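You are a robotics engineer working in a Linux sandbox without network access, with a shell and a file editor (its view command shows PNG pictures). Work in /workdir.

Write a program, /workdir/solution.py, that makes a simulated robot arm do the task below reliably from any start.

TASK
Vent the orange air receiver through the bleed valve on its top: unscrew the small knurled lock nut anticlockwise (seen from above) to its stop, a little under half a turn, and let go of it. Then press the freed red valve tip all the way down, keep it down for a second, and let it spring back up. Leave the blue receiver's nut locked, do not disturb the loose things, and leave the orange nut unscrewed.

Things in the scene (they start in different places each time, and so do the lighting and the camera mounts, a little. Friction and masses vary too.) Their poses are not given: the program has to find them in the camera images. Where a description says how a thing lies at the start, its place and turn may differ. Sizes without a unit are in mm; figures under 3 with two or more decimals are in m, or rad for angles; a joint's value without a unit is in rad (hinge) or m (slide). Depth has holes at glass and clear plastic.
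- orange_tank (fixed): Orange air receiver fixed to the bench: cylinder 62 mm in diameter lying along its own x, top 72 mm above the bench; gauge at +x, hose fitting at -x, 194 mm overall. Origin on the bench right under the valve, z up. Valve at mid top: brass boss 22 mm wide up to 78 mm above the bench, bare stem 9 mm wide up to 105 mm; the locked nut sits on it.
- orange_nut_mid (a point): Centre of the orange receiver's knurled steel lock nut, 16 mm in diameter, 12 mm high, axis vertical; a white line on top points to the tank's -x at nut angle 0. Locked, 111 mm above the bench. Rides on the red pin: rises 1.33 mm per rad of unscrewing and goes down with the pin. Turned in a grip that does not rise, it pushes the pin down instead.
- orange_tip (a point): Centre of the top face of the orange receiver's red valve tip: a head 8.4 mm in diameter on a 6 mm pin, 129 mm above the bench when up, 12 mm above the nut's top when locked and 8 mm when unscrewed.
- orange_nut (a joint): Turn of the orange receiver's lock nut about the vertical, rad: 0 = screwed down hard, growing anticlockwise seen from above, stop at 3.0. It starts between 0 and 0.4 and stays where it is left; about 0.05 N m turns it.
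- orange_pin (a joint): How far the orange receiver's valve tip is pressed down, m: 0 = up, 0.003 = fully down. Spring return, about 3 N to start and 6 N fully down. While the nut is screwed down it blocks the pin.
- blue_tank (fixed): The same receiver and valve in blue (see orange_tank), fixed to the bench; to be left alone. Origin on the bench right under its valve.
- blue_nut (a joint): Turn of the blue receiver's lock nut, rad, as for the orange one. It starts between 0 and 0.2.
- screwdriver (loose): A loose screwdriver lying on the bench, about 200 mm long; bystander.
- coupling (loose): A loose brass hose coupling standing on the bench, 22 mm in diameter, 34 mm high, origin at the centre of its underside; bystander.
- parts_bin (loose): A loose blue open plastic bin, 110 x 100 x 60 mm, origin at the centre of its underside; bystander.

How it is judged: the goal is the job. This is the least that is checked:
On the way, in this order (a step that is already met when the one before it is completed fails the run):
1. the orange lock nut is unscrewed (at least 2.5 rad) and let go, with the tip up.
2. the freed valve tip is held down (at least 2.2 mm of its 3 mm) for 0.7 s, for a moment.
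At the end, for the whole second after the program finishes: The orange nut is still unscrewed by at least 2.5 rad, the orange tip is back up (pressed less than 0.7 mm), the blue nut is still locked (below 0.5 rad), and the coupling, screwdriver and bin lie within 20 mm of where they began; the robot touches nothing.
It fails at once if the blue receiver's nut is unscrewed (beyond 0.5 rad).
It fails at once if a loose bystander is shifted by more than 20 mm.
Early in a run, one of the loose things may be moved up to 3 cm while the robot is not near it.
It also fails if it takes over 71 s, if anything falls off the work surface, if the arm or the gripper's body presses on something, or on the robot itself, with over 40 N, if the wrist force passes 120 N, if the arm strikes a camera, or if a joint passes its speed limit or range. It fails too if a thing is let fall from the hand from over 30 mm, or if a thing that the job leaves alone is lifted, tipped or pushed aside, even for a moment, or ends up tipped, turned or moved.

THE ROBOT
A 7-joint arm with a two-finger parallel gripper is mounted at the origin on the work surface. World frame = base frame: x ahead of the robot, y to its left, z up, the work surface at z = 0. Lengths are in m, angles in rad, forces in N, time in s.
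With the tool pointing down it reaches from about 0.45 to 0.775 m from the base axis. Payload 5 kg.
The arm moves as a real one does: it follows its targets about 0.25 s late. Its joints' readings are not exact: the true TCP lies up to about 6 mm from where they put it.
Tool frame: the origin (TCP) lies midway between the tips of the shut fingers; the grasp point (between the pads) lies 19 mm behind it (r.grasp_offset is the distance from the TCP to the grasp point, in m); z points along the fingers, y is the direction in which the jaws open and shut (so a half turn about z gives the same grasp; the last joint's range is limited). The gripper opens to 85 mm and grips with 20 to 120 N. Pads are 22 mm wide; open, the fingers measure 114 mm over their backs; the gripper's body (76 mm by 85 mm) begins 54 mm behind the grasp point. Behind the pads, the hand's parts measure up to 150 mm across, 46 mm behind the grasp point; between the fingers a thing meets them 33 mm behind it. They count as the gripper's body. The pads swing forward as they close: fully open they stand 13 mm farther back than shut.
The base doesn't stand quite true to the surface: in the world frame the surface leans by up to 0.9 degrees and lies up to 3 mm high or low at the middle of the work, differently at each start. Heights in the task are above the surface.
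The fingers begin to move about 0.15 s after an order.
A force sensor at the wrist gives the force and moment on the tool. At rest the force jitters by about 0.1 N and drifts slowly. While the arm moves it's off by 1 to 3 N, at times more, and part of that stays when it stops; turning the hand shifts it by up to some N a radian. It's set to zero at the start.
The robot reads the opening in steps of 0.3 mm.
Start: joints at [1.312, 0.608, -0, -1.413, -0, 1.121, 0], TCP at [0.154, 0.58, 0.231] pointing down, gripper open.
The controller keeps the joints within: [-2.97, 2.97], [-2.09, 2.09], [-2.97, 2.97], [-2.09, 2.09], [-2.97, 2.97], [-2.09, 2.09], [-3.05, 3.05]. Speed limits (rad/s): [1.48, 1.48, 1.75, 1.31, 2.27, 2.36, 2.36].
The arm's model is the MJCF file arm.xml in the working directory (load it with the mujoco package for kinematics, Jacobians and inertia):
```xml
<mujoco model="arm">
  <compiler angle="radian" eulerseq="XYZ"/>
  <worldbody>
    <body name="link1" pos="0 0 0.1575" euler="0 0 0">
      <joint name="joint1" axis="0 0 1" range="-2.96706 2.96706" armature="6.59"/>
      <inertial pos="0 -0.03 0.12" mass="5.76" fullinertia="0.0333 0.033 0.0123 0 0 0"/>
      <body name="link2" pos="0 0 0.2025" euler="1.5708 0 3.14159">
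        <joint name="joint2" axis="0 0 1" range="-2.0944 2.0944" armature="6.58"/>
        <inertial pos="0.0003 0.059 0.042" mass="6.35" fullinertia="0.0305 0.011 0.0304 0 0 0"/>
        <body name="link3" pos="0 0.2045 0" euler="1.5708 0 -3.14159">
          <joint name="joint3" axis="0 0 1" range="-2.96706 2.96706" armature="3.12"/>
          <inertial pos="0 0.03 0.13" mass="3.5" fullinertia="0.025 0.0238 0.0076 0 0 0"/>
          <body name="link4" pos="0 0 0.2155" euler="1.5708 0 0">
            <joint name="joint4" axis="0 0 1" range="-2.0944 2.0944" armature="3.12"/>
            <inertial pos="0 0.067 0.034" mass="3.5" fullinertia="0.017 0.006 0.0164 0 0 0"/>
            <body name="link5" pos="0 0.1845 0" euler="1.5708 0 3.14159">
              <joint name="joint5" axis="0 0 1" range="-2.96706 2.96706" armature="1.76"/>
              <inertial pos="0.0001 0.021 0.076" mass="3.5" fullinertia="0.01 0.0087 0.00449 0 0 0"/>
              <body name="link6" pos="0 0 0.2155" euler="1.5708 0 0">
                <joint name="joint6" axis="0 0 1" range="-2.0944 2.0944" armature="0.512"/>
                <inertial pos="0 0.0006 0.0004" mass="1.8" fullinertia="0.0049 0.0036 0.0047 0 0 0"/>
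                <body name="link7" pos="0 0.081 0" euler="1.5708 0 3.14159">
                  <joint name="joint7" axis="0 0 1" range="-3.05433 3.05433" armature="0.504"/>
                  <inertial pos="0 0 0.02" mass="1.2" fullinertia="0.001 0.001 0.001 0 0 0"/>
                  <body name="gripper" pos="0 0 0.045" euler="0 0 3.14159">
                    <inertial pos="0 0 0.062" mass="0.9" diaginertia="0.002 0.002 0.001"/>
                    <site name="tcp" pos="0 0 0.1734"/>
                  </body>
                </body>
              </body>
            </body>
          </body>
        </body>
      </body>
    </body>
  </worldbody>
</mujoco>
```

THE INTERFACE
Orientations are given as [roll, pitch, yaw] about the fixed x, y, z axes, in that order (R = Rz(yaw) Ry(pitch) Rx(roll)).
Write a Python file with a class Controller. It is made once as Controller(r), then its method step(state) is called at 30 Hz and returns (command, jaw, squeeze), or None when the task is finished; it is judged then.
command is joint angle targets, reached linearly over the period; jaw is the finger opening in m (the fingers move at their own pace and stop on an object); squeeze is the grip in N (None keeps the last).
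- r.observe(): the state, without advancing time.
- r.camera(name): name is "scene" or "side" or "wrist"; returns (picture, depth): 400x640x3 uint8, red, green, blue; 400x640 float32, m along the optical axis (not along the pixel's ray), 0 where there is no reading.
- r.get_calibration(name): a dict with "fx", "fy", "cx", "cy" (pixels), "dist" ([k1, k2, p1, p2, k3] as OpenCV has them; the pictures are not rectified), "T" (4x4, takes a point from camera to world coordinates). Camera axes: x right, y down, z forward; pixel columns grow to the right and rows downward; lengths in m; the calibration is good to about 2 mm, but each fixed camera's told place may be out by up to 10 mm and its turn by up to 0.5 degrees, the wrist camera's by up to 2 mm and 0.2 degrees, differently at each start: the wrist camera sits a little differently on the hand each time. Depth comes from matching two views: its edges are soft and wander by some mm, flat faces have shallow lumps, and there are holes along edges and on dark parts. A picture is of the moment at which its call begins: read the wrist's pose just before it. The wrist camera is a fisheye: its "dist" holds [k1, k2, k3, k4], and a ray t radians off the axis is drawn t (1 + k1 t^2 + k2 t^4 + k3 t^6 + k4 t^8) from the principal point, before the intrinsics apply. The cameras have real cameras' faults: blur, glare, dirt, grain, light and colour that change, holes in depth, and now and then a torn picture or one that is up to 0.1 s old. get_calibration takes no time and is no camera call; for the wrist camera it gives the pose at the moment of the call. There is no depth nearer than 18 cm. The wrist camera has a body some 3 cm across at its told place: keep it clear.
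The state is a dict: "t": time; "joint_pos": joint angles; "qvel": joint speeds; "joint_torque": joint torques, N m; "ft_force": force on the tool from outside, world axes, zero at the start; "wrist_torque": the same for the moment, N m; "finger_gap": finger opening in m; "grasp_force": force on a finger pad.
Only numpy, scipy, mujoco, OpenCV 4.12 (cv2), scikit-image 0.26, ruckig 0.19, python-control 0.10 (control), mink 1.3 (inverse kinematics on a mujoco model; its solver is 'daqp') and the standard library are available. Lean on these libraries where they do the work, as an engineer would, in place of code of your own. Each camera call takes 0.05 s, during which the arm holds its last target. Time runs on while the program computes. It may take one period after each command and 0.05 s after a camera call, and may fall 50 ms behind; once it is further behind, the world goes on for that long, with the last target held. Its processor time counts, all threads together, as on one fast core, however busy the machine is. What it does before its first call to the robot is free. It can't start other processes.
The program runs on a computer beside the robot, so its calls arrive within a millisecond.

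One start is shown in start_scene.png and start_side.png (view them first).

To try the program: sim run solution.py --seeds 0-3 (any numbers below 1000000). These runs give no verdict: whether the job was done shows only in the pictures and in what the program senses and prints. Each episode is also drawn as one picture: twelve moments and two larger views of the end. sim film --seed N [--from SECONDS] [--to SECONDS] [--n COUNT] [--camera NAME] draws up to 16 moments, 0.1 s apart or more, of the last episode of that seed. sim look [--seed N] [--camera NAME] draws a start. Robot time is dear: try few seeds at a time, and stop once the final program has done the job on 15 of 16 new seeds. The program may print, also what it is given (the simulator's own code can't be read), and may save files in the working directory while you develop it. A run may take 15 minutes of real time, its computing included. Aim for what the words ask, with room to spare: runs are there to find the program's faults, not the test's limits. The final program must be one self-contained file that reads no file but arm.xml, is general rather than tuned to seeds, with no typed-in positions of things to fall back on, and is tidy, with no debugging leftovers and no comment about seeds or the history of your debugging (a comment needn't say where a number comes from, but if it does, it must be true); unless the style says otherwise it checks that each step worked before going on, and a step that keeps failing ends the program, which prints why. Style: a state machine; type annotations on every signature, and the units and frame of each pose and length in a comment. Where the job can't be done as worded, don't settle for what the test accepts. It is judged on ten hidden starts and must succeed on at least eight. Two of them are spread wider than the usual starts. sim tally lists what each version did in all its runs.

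View /workdir/start_scene.png

View /workdir/start_side.png

```bash
cd /workdir; ls -la; cat arm.xml | head -5; sim --help; sim run --help; sim film --help; sim look --help; nproc; python -V
```

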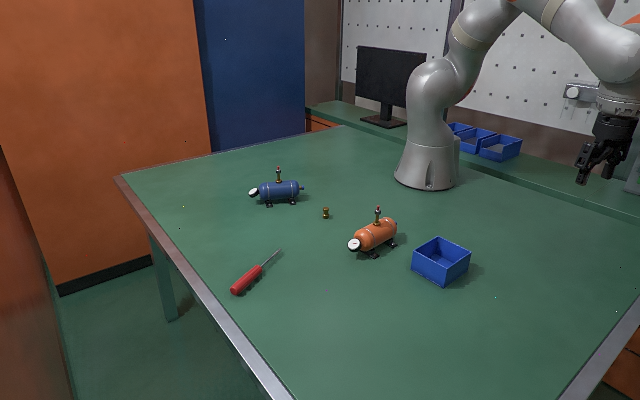

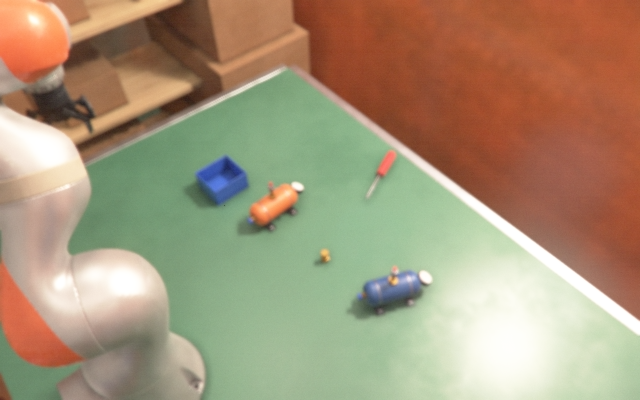

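```text
total 620
drwxr-xr-x  3 agent agent   4096 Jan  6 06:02 .
drwxr-xr-x 23 root  root    4096 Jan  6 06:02 ..
-rw-r--r--  1 agent agent   2247 Jan  1  1970 arm.xml
drwxr-xr-x  2 agent agent   4096 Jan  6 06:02 pics
-rw-r--r--  1 agent agent 310392 Jan  1  1970 start_scene.png
-rw-r--r--  1 agent agent 304565 Jan  1  1970 start_side.png
<mujoco model="arm">
  <compiler angle="radian" eulerseq="XYZ"/>
  <worldbody>
    <body name="link1" pos="0 0 0.1575" euler="0 0 0">
      <joint name="joint1" axis="0 0 1" range="-2.96706 2.96706" armature="6.59"/>
usage: sim [-h] {run,look,film,tally} ...

positional arguments:
  {run,look,film,tally}

options:
  -h, --help            show this help message and exit
usage: sim run [-h] [--seeds SEEDS] [--film] program

positional arguments:
  program

options:
  -h, --help     show this help message and exit
  --seeds SEEDS
  --film
usage: sim film [-h] [--seed SEED] [--from START] [--to STOP] [--n N]
                [--camera CAMERA]

options:
  -h, --help       show this help message and exit
  --seed SEED
  --from START
  --to STOP
  --n N
  --camera CAMERA
usage: sim look [-h] [--seed SEED] [--camera CAMERA]

options:
  -h, --help       show this help message and exit
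  --seed SEED
  --camera CAMERA
4
Python 3.13.15
```

```bash
cd /workdir; sim look --seed 0 --camera wrist; sim look --seed 1; sim look --seed 2 --camera scene; ls pics; sim tally
```

```text
picture: /workdir/pics/look_1.png
picture: /workdir/pics/look_2.png
picture: /workdir/pics/look_3.png
look_1.png
look_2.png
look_3.png
no runs yet
```

View /workdir/pics/look_1.png

View /workdir/pics/look_2.png

View /workdir/pics/look_3.png

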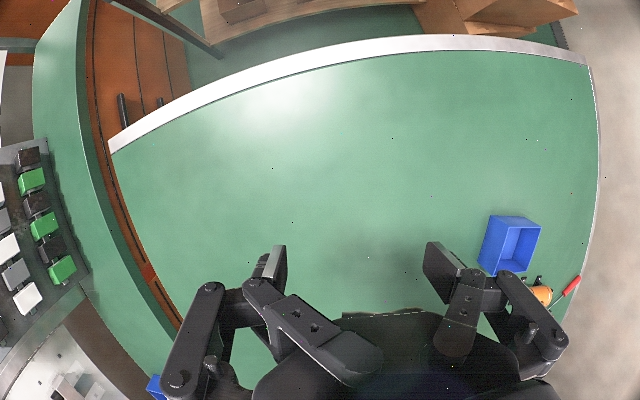

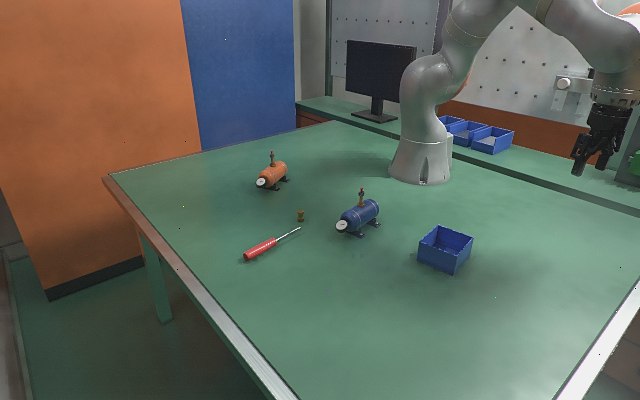

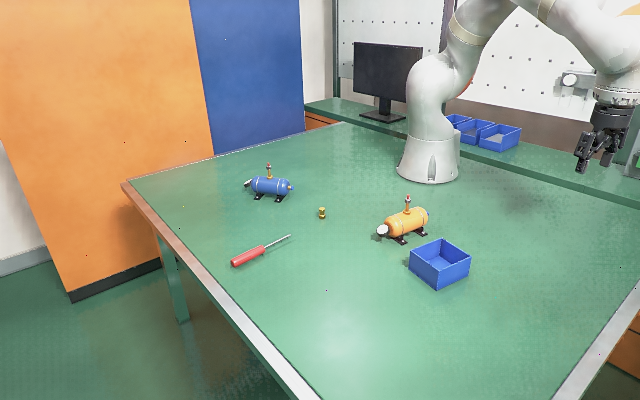

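```bash
cd /workdir; mkdir -p dev data; cat > dev/probe0.py <<'E'
import numpy as np, pickle, time, os
class Controller:
    def __init__(s,r):
        s.r=r; s.n=0
    def step(s,st):
        d={'st':st,'go':s.r.grasp_offset}
        for c in ('scene','side','wrist'):
            cal=s.r.get_calibration(c); im,dp=s.r.camera(c); d[c]=(im,dp,cal)
        print(st, {c:d[c][2] for c in ('scene','side','wrist')})
        pickle.dump(d,open('/workdir/data/p0_%d.pkl'%time.time_ns(),'wb'))
        return None
E
sim run dev/probe0.py --seeds 0-5 | head -80; ls data pics
```

```text
seed 0: ran (1.45 s)
  peaks (forces smoothed over 0.04 s; joint_speed as a share of its limit): {'wrist_N': 0.02, 'joint_speed': 0.0}
  printed:
    {'t': 0.0, 'joint_pos': array([ 1.31199403e+00,  6.07796823e-01,  1.15643121e-05, -1.41319734e+00,
            3.32116882e-09,  1.12058586e+00,  1.13688552e-05]), 'qvel': array([-0.00219064, -0.00079439, -0.00165948,  0.00022903,  0.00086452,
            0.00371514,  0.0002205 ]), 'joint_torque': array([-1.59044876e-01, -5.87150612e+01, -6.22276675e-01,  2.36914175e+01,
           -6.46669825e-01,  4.57464622e-02,  4.58860552e-03]), 'ft_force': array([0., 0., 0.]), 'wrist_torque': array([-0.00417011, -0.00269738, -0.0062725 ]), 'grasp_force': 0.0, 'finger_gap': 0.085386} {'scene': {'fx': 379.3333333333333, 'fy': 379.3333333333333, 'cx': 319.5, 'cy': 199.5, 'dist': array([-0.,  0.,  0.,  0.,  0.]), 'T': array([[-0.77995169,  0.29185641, -0.55362008,  1.18973702],
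           [ 0.62560433,  0.38784845, -0.6768994 ,  0.82312386],
           [ 0.01716326, -0.87429596, -0.48508969,  0.64422897],
           [ 0.        ,  0.        ,  0.        ,  1.        ]])}, 'side': {'fx': 507.33333333333337, 'fy': 507.33333333333337, 'cx': 332.16666666666663, 'cy': 208.16666666666669, 'dist': array([-0.0148,  0.    ,  0.    ,  0.    ,  0.    ]), 'T': array([[ 0.76519359, -0.49981908,  0.40578277,  0.0614958 ],
           [-0.64378433, -0.58961601,  0.4877445 , -0.57727624],
           [-0.004528  , -0.63445555, -0.77294608,  1.08162334],
           [ 0.        ,  0.        ,  0.        ,  1.        ]])}, 'wrist': {'fx': 247.50400000000002, 'fy': 247.604, 'cx': 319.03200000000004, 'cy': 202.93200000000002, 'dist': array([-0.02034, -0.0004 , -0.00025, -0.00034]), 'T': array([[ 0.96673468, -0.24608044, -0.06977452,  0.14954449],
           [-0.25577925, -0.92897559, -0.26754686,  0.65413284],
           [ 0.00101922,  0.2764937 , -0.96101519,  0.37465414],
           [ 0.        ,  0.        ,  0.        ,  1.        ]])}}
seed 1: ran (1.5 s, 0.05 s of it while the program computed)
  peaks (forces smoothed over 0.04 s; joint_speed as a share of its limit): {'wrist_N': 0.03, 'joint_speed': 0.0}
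  printed:
    {'t': 0.0, 'joint_pos': array([ 1.31200122e+00,  6.07803553e-01,  1.24818496e-06, -1.41320468e+00,
            2.03795695e-06,  1.12060534e+00, -3.07246779e-06]), 'qvel': array([-0.00163865,  0.00010245,  0.00218889,  0.00238417,  0.00133063,
            0.00264202,  0.0011282 ]), 'joint_torque': array([-7.10393121e-01, -5.82935776e+01, -8.74076799e-01,  2.38697481e+01,
           -6.69981494e-01,  1.43097746e-02,  4.49597557e-03]), 'ft_force': array([0., 0., 0.]), 'wrist_torque': array([ 0.00618977, -0.0141619 ,  0.00418994]), 'grasp_force': 0.0, 'finger_gap': 0.085386} {'scene': {'fx': 379.3333333333333, 'fy': 379.3333333333333, 'cx': 319.5, 'cy': 199.5, 'dist': array([-0.,  0.,  0.,  0.,  0.]), 'T': array([[-0.76811713,  0.2817631 , -0.57498316,  1.20182136],
           [ 0.64010373,  0.36065135, -0.67837882,  0.80645824],
           [ 0.01622634, -0.88912325, -0.45738009,  0.58609611],
           [ 0.        ,  0.        ,  0.        ,  1.        ]])}, 'side': {'fx': 507.33333333333337, 'fy': 507.33333333333337, 'cx': 332.16666666666663, 'cy': 208.16666666666669, 'dist': array([-0.0148,  0.    ,  0.    ,  0.    ,  0.    ]), 'T': array([[ 0.74561672, -0.53756205,  0.39380547,  0.07424428],
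           [-0.66586391, -0.57788252,  0.47188668, -0.55306576],
           [-0.02609507, -0.61406745, -0.78882204,  1.10665972],
           [ 0.        ,  0.        ,  0.        ,  1.        ]])}, 'wrist': {'fx': 247.50400000000002, 'fy': 247.604, 'cx': 319.03200000000004, 'cy': 202.93200000000002, 'dist': array([-0.02034, -0.0004 , -0.00025, -0.00034]), 'T': array([[ 0.96673469, -0.24608044, -0.06977427,  0.14954588],
           [-0.25577919, -0.92897605, -0.26754533,  0.65413257],
           [ 0.00101904,  0.27649216, -0.96101563,  0.37465453],
           [ 0.        ,  0.        ,  0.        ,  1.        ]])}}
seed 2: ran (1.45 s)
  peaks (forces smoothed over 0.04 s; joint_speed as a share of its limit): {'wrist_N': 0.02, 'joint_speed': 0.0}
  printed:
    {'t': 0.0, 'joint_pos': array([ 1.31201106e+00,  6.07803745e-01,  6.00063523e-06, -1.41319805e+00,
           -6.05627986e-06,  1.12061126e+00,  1.80762594e-06]), 'qvel': array([ 0.00149744,  0.00046186,  0.00116017, -0.00151131,  0.00116294,
            0.00066538,  0.00023759]), 'joint_torque': array([-2.61643921e-02, -5.88068234e+01, -5.65553561e-01,  2.36502060e+01,
           -6.38819451e-01,  5.37723211e-02, -8.09878273e-04]), 'ft_force': array([0., 0., 0.]), 'wrist_torque': array([ 0.00155887,  0.00813273, -0.00442939]), 'grasp_force': 0.0, 'finger_gap': 0.085386} {'scene': {'fx': 379.3333333333333, 'fy': 379.3333333333333, 'cx': 319.5, 'cy': 199.5, 'dist': array([-0.,  0.,  0.,  0.,  0.]), 'T': array([[-0.77657398,  0.31121481, -0.54779394,  1.2053509 ],
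           [ 0.62982103,  0.36129908, -0.68759614,  0.83278278],
           [-0.01607265, -0.87898141, -0.4765851 ,  0.62536666],
           [ 0.        ,  0.        ,  0.        ,  1.        ]])}, 'side': {'fx': 507.33333333333337, 'fy': 507.33333333333337, 'cx': 332.16666666666663, 'cy': 208.16666666666669, 'dist': array([-0.0148,  0.    ,  0.    ,  0.    ,  0.    ]), 'T': array([[ 0.74319409, -0.52154286,  0.41911286,  0.05574784],
           [-0.66907086, -0.58174292,  0.46251417, -0.5600756 ],
           [ 0.00259498, -0.624154  , -0.78129703,  1.11463941],
           [ 0.        ,  0.        ,  0.        ,  1.        ]])}, 'wrist': {'fx': 247.50400000000002, 'fy': 247.604, 'cx': 319.03200000000004, 'cy': 202.93200000000002, 'dist': array([-0.02034, -0.0004 , -0.00025, -0.00034]), 'T': array([[ 0.96673471, -0.24608028, -0.06977457,  0.14954572],
           [-0.25577912, -0.92897567, -0.26754674,  0.65413292],
           [ 0.00101909,  0.2764936 , -0.96101522,  0.37465384],
           [ 0.        ,  0.        ,  0.        ,  1.        ]])}}
seed 3: ran (1.45 s)
  peaks (forces smoothed over 0.04 s; joint_speed as a share of its limit): {'wrist_N': 0.03, 'joint_speed': 0.0}
  printed:
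    {'t': 0.0, 'joint_pos': array([ 1.31200413e+00,  6.07802462e-01, -1.12947350e-06, -1.41319881e+00,
            1.19145711e-05,  1.12060155e+00,  4.12122650e-06]), 'qvel': array([ 1.20889035e-04,  1.09883200e-03, -3.71274578e-04, -1.08043581e-03,
           -1.57330913e-04, -1.47771862e-03,  9.76298100e-05]), 'joint_torque': array([ 7.62964001e-01, -5.87051144e+01, -1.88924192e-01,  2.36858096e+01,
           -6.06287799e-01,  4.88080346e-02,  5.51275767e-03]), 'ft_force': array([0., 0., 0.]), 'wrist_torque': array([-0.00411956, -0.00572693, -0.00875747]), 'grasp_force': 0.0, 'finger_gap': 0.085386} {'scene': {'fx': 379.3333333333333, 'fy': 379.3333333333333, 'cx': 319.5, 'cy': 199.5, 'dist': array([-0.,  0.,  0.,  0.,  0.]), 'T': array([[-0.77617651,  0.31587281, -0.54568709,  1.19883358],
           [ 0.63027849,  0.36496197, -0.68523849,  0.82062691],
           [-0.01729317, -0.87580085, -0.48236274,  0.62899804],
           [ 0.        ,  0.        ,  0.        ,  1.        ]])}, 'side': {'fx': 507.33333333333337, 'fy': 507.33333333333337, 'cx': 332.16666666666663, 'cy': 208.16666666666669, 'dist': array([-0.0148,  0.    ,  0.    ,  0.    ,  0.    ]), 'T': array([[ 0.74676802, -0.50333848,  0.43472738,  0.02458757],
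           [-0.66475986, -0.58530443,  0.46423384, -0.54520024],
           [ 0.0207811 , -0.63566429, -0.77168585,  1.07364791],
           [ 0.        ,  0.        ,  0.        ,  1.        ]])}, 'wrist': {'fx': 247.50400000000002, 'fy': 247.604, 'cx': 319.03200000000004, 'cy': 202.93200000000002, 'dist': array([-0.02034, -0.0004 , -0.00025, -0.00034]), 'T': array([[ 0.96673469, -0.24608038, -0.06977451,  0.14954463],
           [-0.25577919, -0.92897568, -0.26754663,  0.65413256],
           [ 0.00101916,  0.27649347, -0.96101526,  0.37465443],
           [ 0.        ,  0.        ,  0.        ,  1.        ]])}}
seed 4: ran (1.45 s)
  peaks (forces smoothed over 0.04 s; joint_speed as a share of its limit): {'wrist_N': 0.03, 'joint_speed': 0.0}
  printed:
    {'t': 0.0, 'joint_pos': array([ 1.31200291e+00,  6.07803856e-01,  4.06520392e-06, -1.41319292e+00,
            3.53499365e-06,  1.12060107e+00, -1.17605828e-05]), 'qvel': array([-2.85703845e-04, -7.97373769e-04, -1.22230826e-03,  3.01000898e-04,
            1.05719576e-03, -7.12455154e-04, -7.63274751e-06]), 'joint_torque': array([-4.78214110e-01, -5.82758924e+01, -7.69985359e-01,  2.38769111e+01,
           -6.65465669e-01,  1.68348460e-02, -1.99610139e-03]), 'ft_force': array([0., 0., 0.]), 'wrist_torque': array([ 0.01626628, -0.01168312,  0.01746813]), 'grasp_force': 0.0, 'finger_gap': 0.085386} {'scene': {'fx': 379.3333333333333, 'fy': 379.3333333333333, 'cx': 319.5, 'cy': 199.5, 'dist': array([-0.,  0.,  0.,  0.,  0.]), 'T': array([[-7.64899263e-01,  2.88309319e-01, -5.76026782e-01,
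             1.20982658e+00],
           [ 6.44149619e-01,  3.41492459e-01, -6.84437118e-01,
             8.48739967e-01],
           [-6.20796863e-04, -8.94572880e-01, -4.46921668e-01,
             6.17431375e-01],
           [ 0.00000000e+00,  0.00000000e+00,  0.00000000e+00,
             1.00000000e+00]])}, 'side': {'fx': 507.33333333333337, 'fy': 507.33333333333337, 'cx': 332.16666666666663, 'cy': 208.16666666666669, 'dist': array([-0.0148,  0.    ,  0.    ,  0.    ,  0.    ]), 'T': array([[ 0.78981788, -0.49217144,  0.36599862,  0.08551606],
           [-0.6132722 , -0.62474614,  0.48331094, -0.58065649],
           [-0.00921562, -0.6061844 , -0.79527074,  1.12344765],
data:
p0_1799215430370682708.pkl
p0_1799215430721744913.pkl
p0_1799215430857338861.pkl
p0_1799215431686183241.pkl
p0_1799215436254972548.pkl
p0_1799215436888169655.pkl

pics:
look_1.png
look_2.png
look_3.png
```

```bash
cd /workdir; cat > dev/a0.py <<'E'
import pickle,glob,numpy as np,cv2,mujoco
np.set_printoptions(precision=4,suppress=True)
m=mujoco.MjModel.from_xml_path('arm.xml');d=mujoco.MjData(m)
rows=[]
for f in sorted(glob.glob('data/p0_*')):
    D=pickle.load(open(f,'rb'))
    d.qpos[:]=D['st']['joint_pos'];mujoco.mj_kinematics(m,d)
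    T=np.eye(4);T[:3,:3]=d.site_xmat[0].reshape(3,3);T[:3,3]=d.site_xpos[0]
    if not rows: print(T,np.linalg.inv(T)@D['wrist'][2]['T'],D['go'])
    row=[]
    for c in('scene','side'):
        im,dp,cal=D[c]
        K=np.array([[cal['fx'],0,cal['cx']],[0,cal['fy'],cal['cy']],[0,0,1]])
        u,v=np.meshgrid(np.arange(640.),np.arange(400.))
        n=cv2.undistortPoints(np.stack([u,v],-1).reshape(-1,1,2),K,cal['dist']).reshape(400,640,2)
        P=np.dstack([n*dp[...,None],dp])@cal['T'][:3,:3].T+cal['T'][:3,3]
        hsv=cv2.cvtColor(im,cv2.COLOR_RGB2HSV)
        ok=(dp>0)&(P[...,2]>.03)&(P[...,2]<.09)&(P[...,0]>.25)&(P[...,0]<.9)&(abs(P[...,1])<.5)
        o=ok&(hsv[...,0]<30)&(hsv[...,1]>80)
        print(c,o.sum(),np.median(P[o],0),np.percentile(hsv[o],[10,50,90],axis=0).ravel())
        z=cv2.applyColorMap(np.clip((P[...,2]+.02)/.16*255,0,255).astype('u1'),cv2.COLORMAP_JET);z[dp==0]=0
        row+=[im[100:330,150:520,::-1],z[100:330,150:520]]
    rows.append(np.hstack(row))
cv2.imwrite('pics/a0.png',np.vstack(rows))
E
python dev/a0.py
```

View /workdir/pics/a0.png

```text
[[ 0.2559  0.9667 -0.      0.1535]
 [ 0.9667 -0.2559 -0.      0.58  ]
 [-0.      0.     -1.      0.2313]
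 [ 0.      0.      0.      1.    ]] [[ 0.0001 -0.961  -0.2765  0.0706]
 [ 1.     -0.0002  0.001  -0.0228]
 [-0.001  -0.2765  0.961  -0.1433]
 [ 0.      0.      0.      1.    ]] 0.0187
scene 548 [0.4346 0.26   0.0485] [ 14.   95.  203.4  23.  109.  240.   25.  144.6 240. ]
side 993 [0.436  0.2319 0.0624] [  9.  90. 123.  10. 121. 159.  14. 145. 229.]
scene 851 [0.588  0.1939 0.0609] [ 11.  96. 122.  15. 137. 225.  21. 172. 240.]
side 986 [0.5727 0.1785 0.0541] [ 11.  130.  126.5  11.  164.  194.   15.  181.  240. ]
scene 300 [ 0.5119 -0.2593  0.0521] [  9.  111.   78.8  10.  145.  168.   16.  154.  193. ]
side 1621 [ 0.4897 -0.2888  0.065 ] [ 10. 132. 122.  11. 167. 174.  13. 179. 205.]
scene 368 [ 0.5584 -0.2717  0.0498] [ 11.  119.  161.7  13.  150.  228.   15.  172.  239. ]
side 1517 [ 0.5243 -0.3028  0.0588] [ 10.  134.   92.   11.  185.  141.   15.  207.  192.4]
scene 1125 [0.7043 0.156  0.064 ] [  8.  116.   78.   10.  148.  129.   15.  169.  211.6]
side 1083 [0.6793 0.1268 0.0549] [  9.  101.2 129.   10.  180.  209.   14.  195.  234. ]
scene 720 [ 0.5865 -0.0783  0.0596] [  7.  124.9  99.8  10.  153.  193.   16.  188.  227.1]
side 1406 [ 0.5538 -0.1022  0.0652] [  8.  127.  151.   10.  161.  224.5  13.  182.  253. ]
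```

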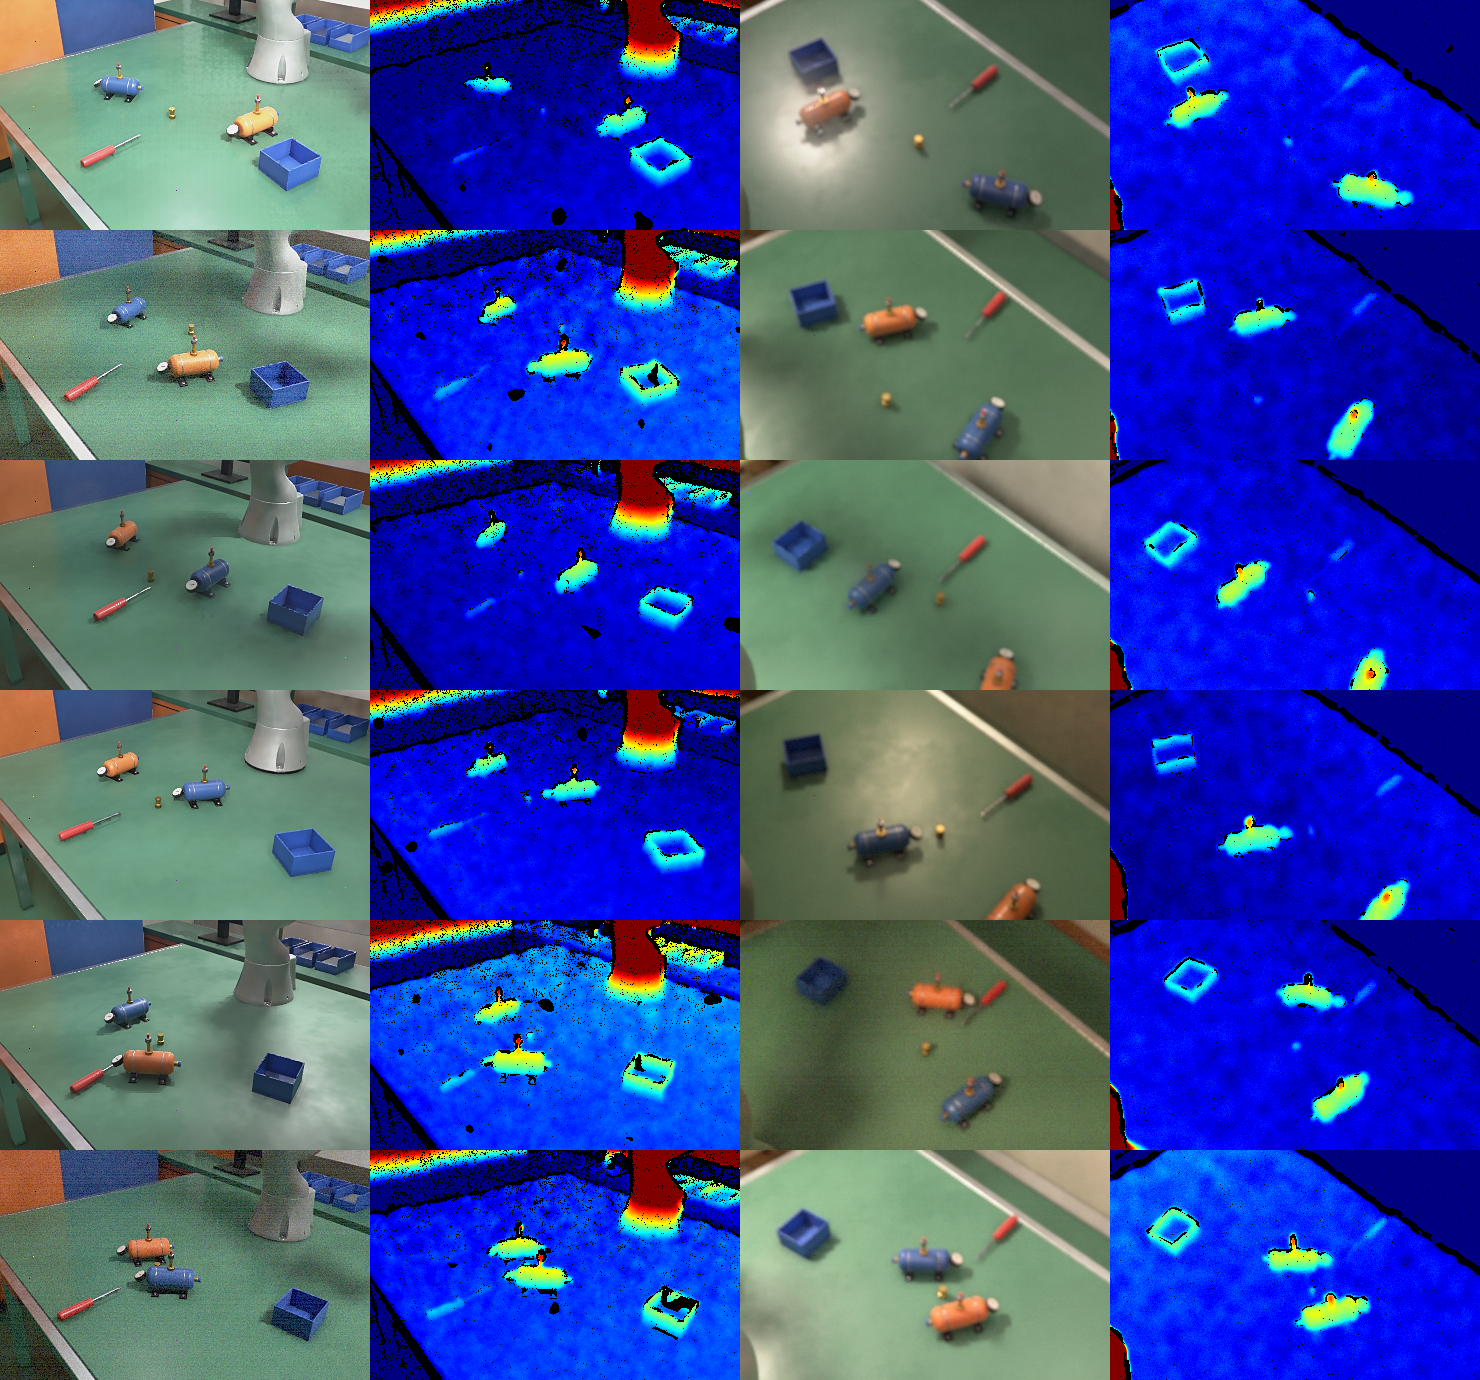

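```bash
cd /workdir; cat > dev/probe1.py <<'E'
import numpy as np, pickle, time, cv2, mujoco
from scipy.spatial.transform import Rotation as Rot
def cloud(dp,cal):
    K=np.array([[cal['fx'],0,cal['cx']],[0,cal['fy'],cal['cy']],[0,0,1]])
    u,v=np.meshgrid(np.arange(0,640.,2),np.arange(0,400.,2)); dp=dp[::2,::2]
    n=np.dstack([(u-cal['cx'])/cal['fx'],(v-cal['cy'])/cal['fy']])
    return np.dstack([n*dp[...,None],dp])@cal['T'][:3,:3].T+cal['T'][:3,3],dp
class Controller:
    def __init__(s,r):
        s.m=mujoco.MjModel.from_xml_path('arm.xml');s.d=mujoco.MjData(s.m)
        s.r=r; s.g=s.run(); s.jaw=.085; s.log=[]; s.views=[]
    def ik(s,p,q7):
        q=s.q.copy();q[0]=np.arctan2(p[1],p[0]);q[6]=q7;q[2]=q[4]=0
        y=q[0]-q7;R=np.array([[np.cos(y),np.sin(y),0],[np.sin(y),-np.cos(y),0],[0,0,-1]])
        for i in range(30):
            s.d.qpos[:]=q;mujoco.mj_kinematics(s.m,s.d);mujoco.mj_comPos(s.m,s.d)
            J=np.zeros((6,7));mujoco.mj_jacSite(s.m,s.d,J[:3],J[3:],0)
            e=np.r_[p-s.d.site_xpos[0],Rot.from_matrix(R@s.d.site_xmat[0].reshape(3,3).T).as_rotvec()]
            a=[1,3,5];q[a]+=np.linalg.lstsq(J[:,a],e,rcond=None)[0]
            if abs(e).max()<1e-6:break
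        return q
    def go(s,p,q7,T):
        a=s.q.copy();b=s.ik(np.array(p),q7);n=int(T*30)
        for i in range(n+21):
            x=min(1,(i+1)/n);s.q=a+(b-a)*x**3*(10-15*x+6*x*x);yield
    def snap(s):
        st=s.r.observe();cal=s.r.get_calibration('wrist');im,dp=s.r.camera('wrist');s.views.append((im,dp,cal,st))
    def run(s):
        s.q=s.st['joint_pos'].copy();c=[]
        for n in('scene','side'):
            cal=s.r.get_calibration(n);im,dp=s.r.camera(n);P,dp=cloud(dp,cal);hsv=cv2.cvtColor(im[::2,::2].copy(),cv2.COLOR_RGB2HSV)
            o=(dp>0)&(P[...,2]>.03)&(P[...,2]<.09)&(P[...,0]>.25)&(P[...,0]<.9)&(abs(P[...,1])<.5)&(hsv[...,0]<30)&(hsv[...,1]>80)
            c.append(np.median(P[o],0))
        x,y,_=np.mean(c,0);print(x,y)
        yield from s.go([x,y,.23],-1.5,3);s.snap()
        yield from s.go([x,y,.16],-1.5,1);s.snap()
        yield from s.go([x,y,.16],0,1.5);s.snap()
        yield from s.go([x,y,.16],1.5,1.5);s.snap()
        s.jaw=0
        yield from s.go([x,y,.16],1.5,.5);s.snap()
        pickle.dump((s.views,s.log),open('/workdir/data/p1_%.3f_%.3f.pkl'%(x,y),'wb'))
    def step(s,st):
        s.st=st
        try: next(s.g)
        except StopIteration: return None
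        s.log.append((st,s.q.copy()))
        return s.q,s.jaw,20
E
sim run dev/probe1.py --seeds 0-3; cat > dev/a1.py <<'E'
import pickle,glob,numpy as np,cv2
rows=[]
for f in sorted(glob.glob('data/p1_*')):
    V,L=pickle.load(open(f,'rb'))
    rows.append(np.hstack([cv2.resize(v[0][140:300,270:430,::-1],None,fx=2,fy=2,interpolation=cv2.INTER_CUBIC) for v in V]))
cv2.imwrite('pics/a1.png',np.vstack(rows))
cv2.imwrite('pics/a1b.png',np.vstack([np.hstack([v[0][...,::-1],cv2.applyColorMap(np.clip((v[1]-.15)/.3*255,0,255).astype('u1'),2)]) for v in (V[0],V[1],V[4])]))
E
python dev/a1.py
```

View /workdir/pics/a1.png

View /workdir/pics/a1b.png

```text
seed 0: ran (12.65 s)
  peaks (forces smoothed over 0.04 s; joint_speed as a share of its limit): {'wrist_N': 0.8, 'joint_speed': 0.74}
  printed:
    0.5802284578028324 0.1862319523302741
seed 1: ran (12.65 s)
  peaks (forces smoothed over 0.04 s; joint_speed as a share of its limit): {'wrist_N': 1.53, 'joint_speed': 0.75}
  printed:
    0.4995730822286697 -0.27412147249383934
seed 2: ran (12.65 s)
  peaks (forces smoothed over 0.04 s; joint_speed as a share of its limit): {'wrist_N': 0.66, 'joint_speed': 0.74}
  printed:
    0.4355631286037992 0.24579125201188448
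seed 3: ran (12.65 s)
  peaks (forces smoothed over 0.04 s; joint_speed as a share of its limit): {'wrist_N': 1.56, 'joint_speed': 0.74}
  printed:
    0.5426485945138639 -0.28662791858893455
seed 0 drawn, picture: /workdir/pics/film_10_0.png
seed 1 drawn, picture: /workdir/pics/film_10_1.png
seed 2 drawn, picture: /workdir/pics/film_10_2.png
seed 3 drawn, picture: /workdir/pics/film_10_3.png
4 run
```

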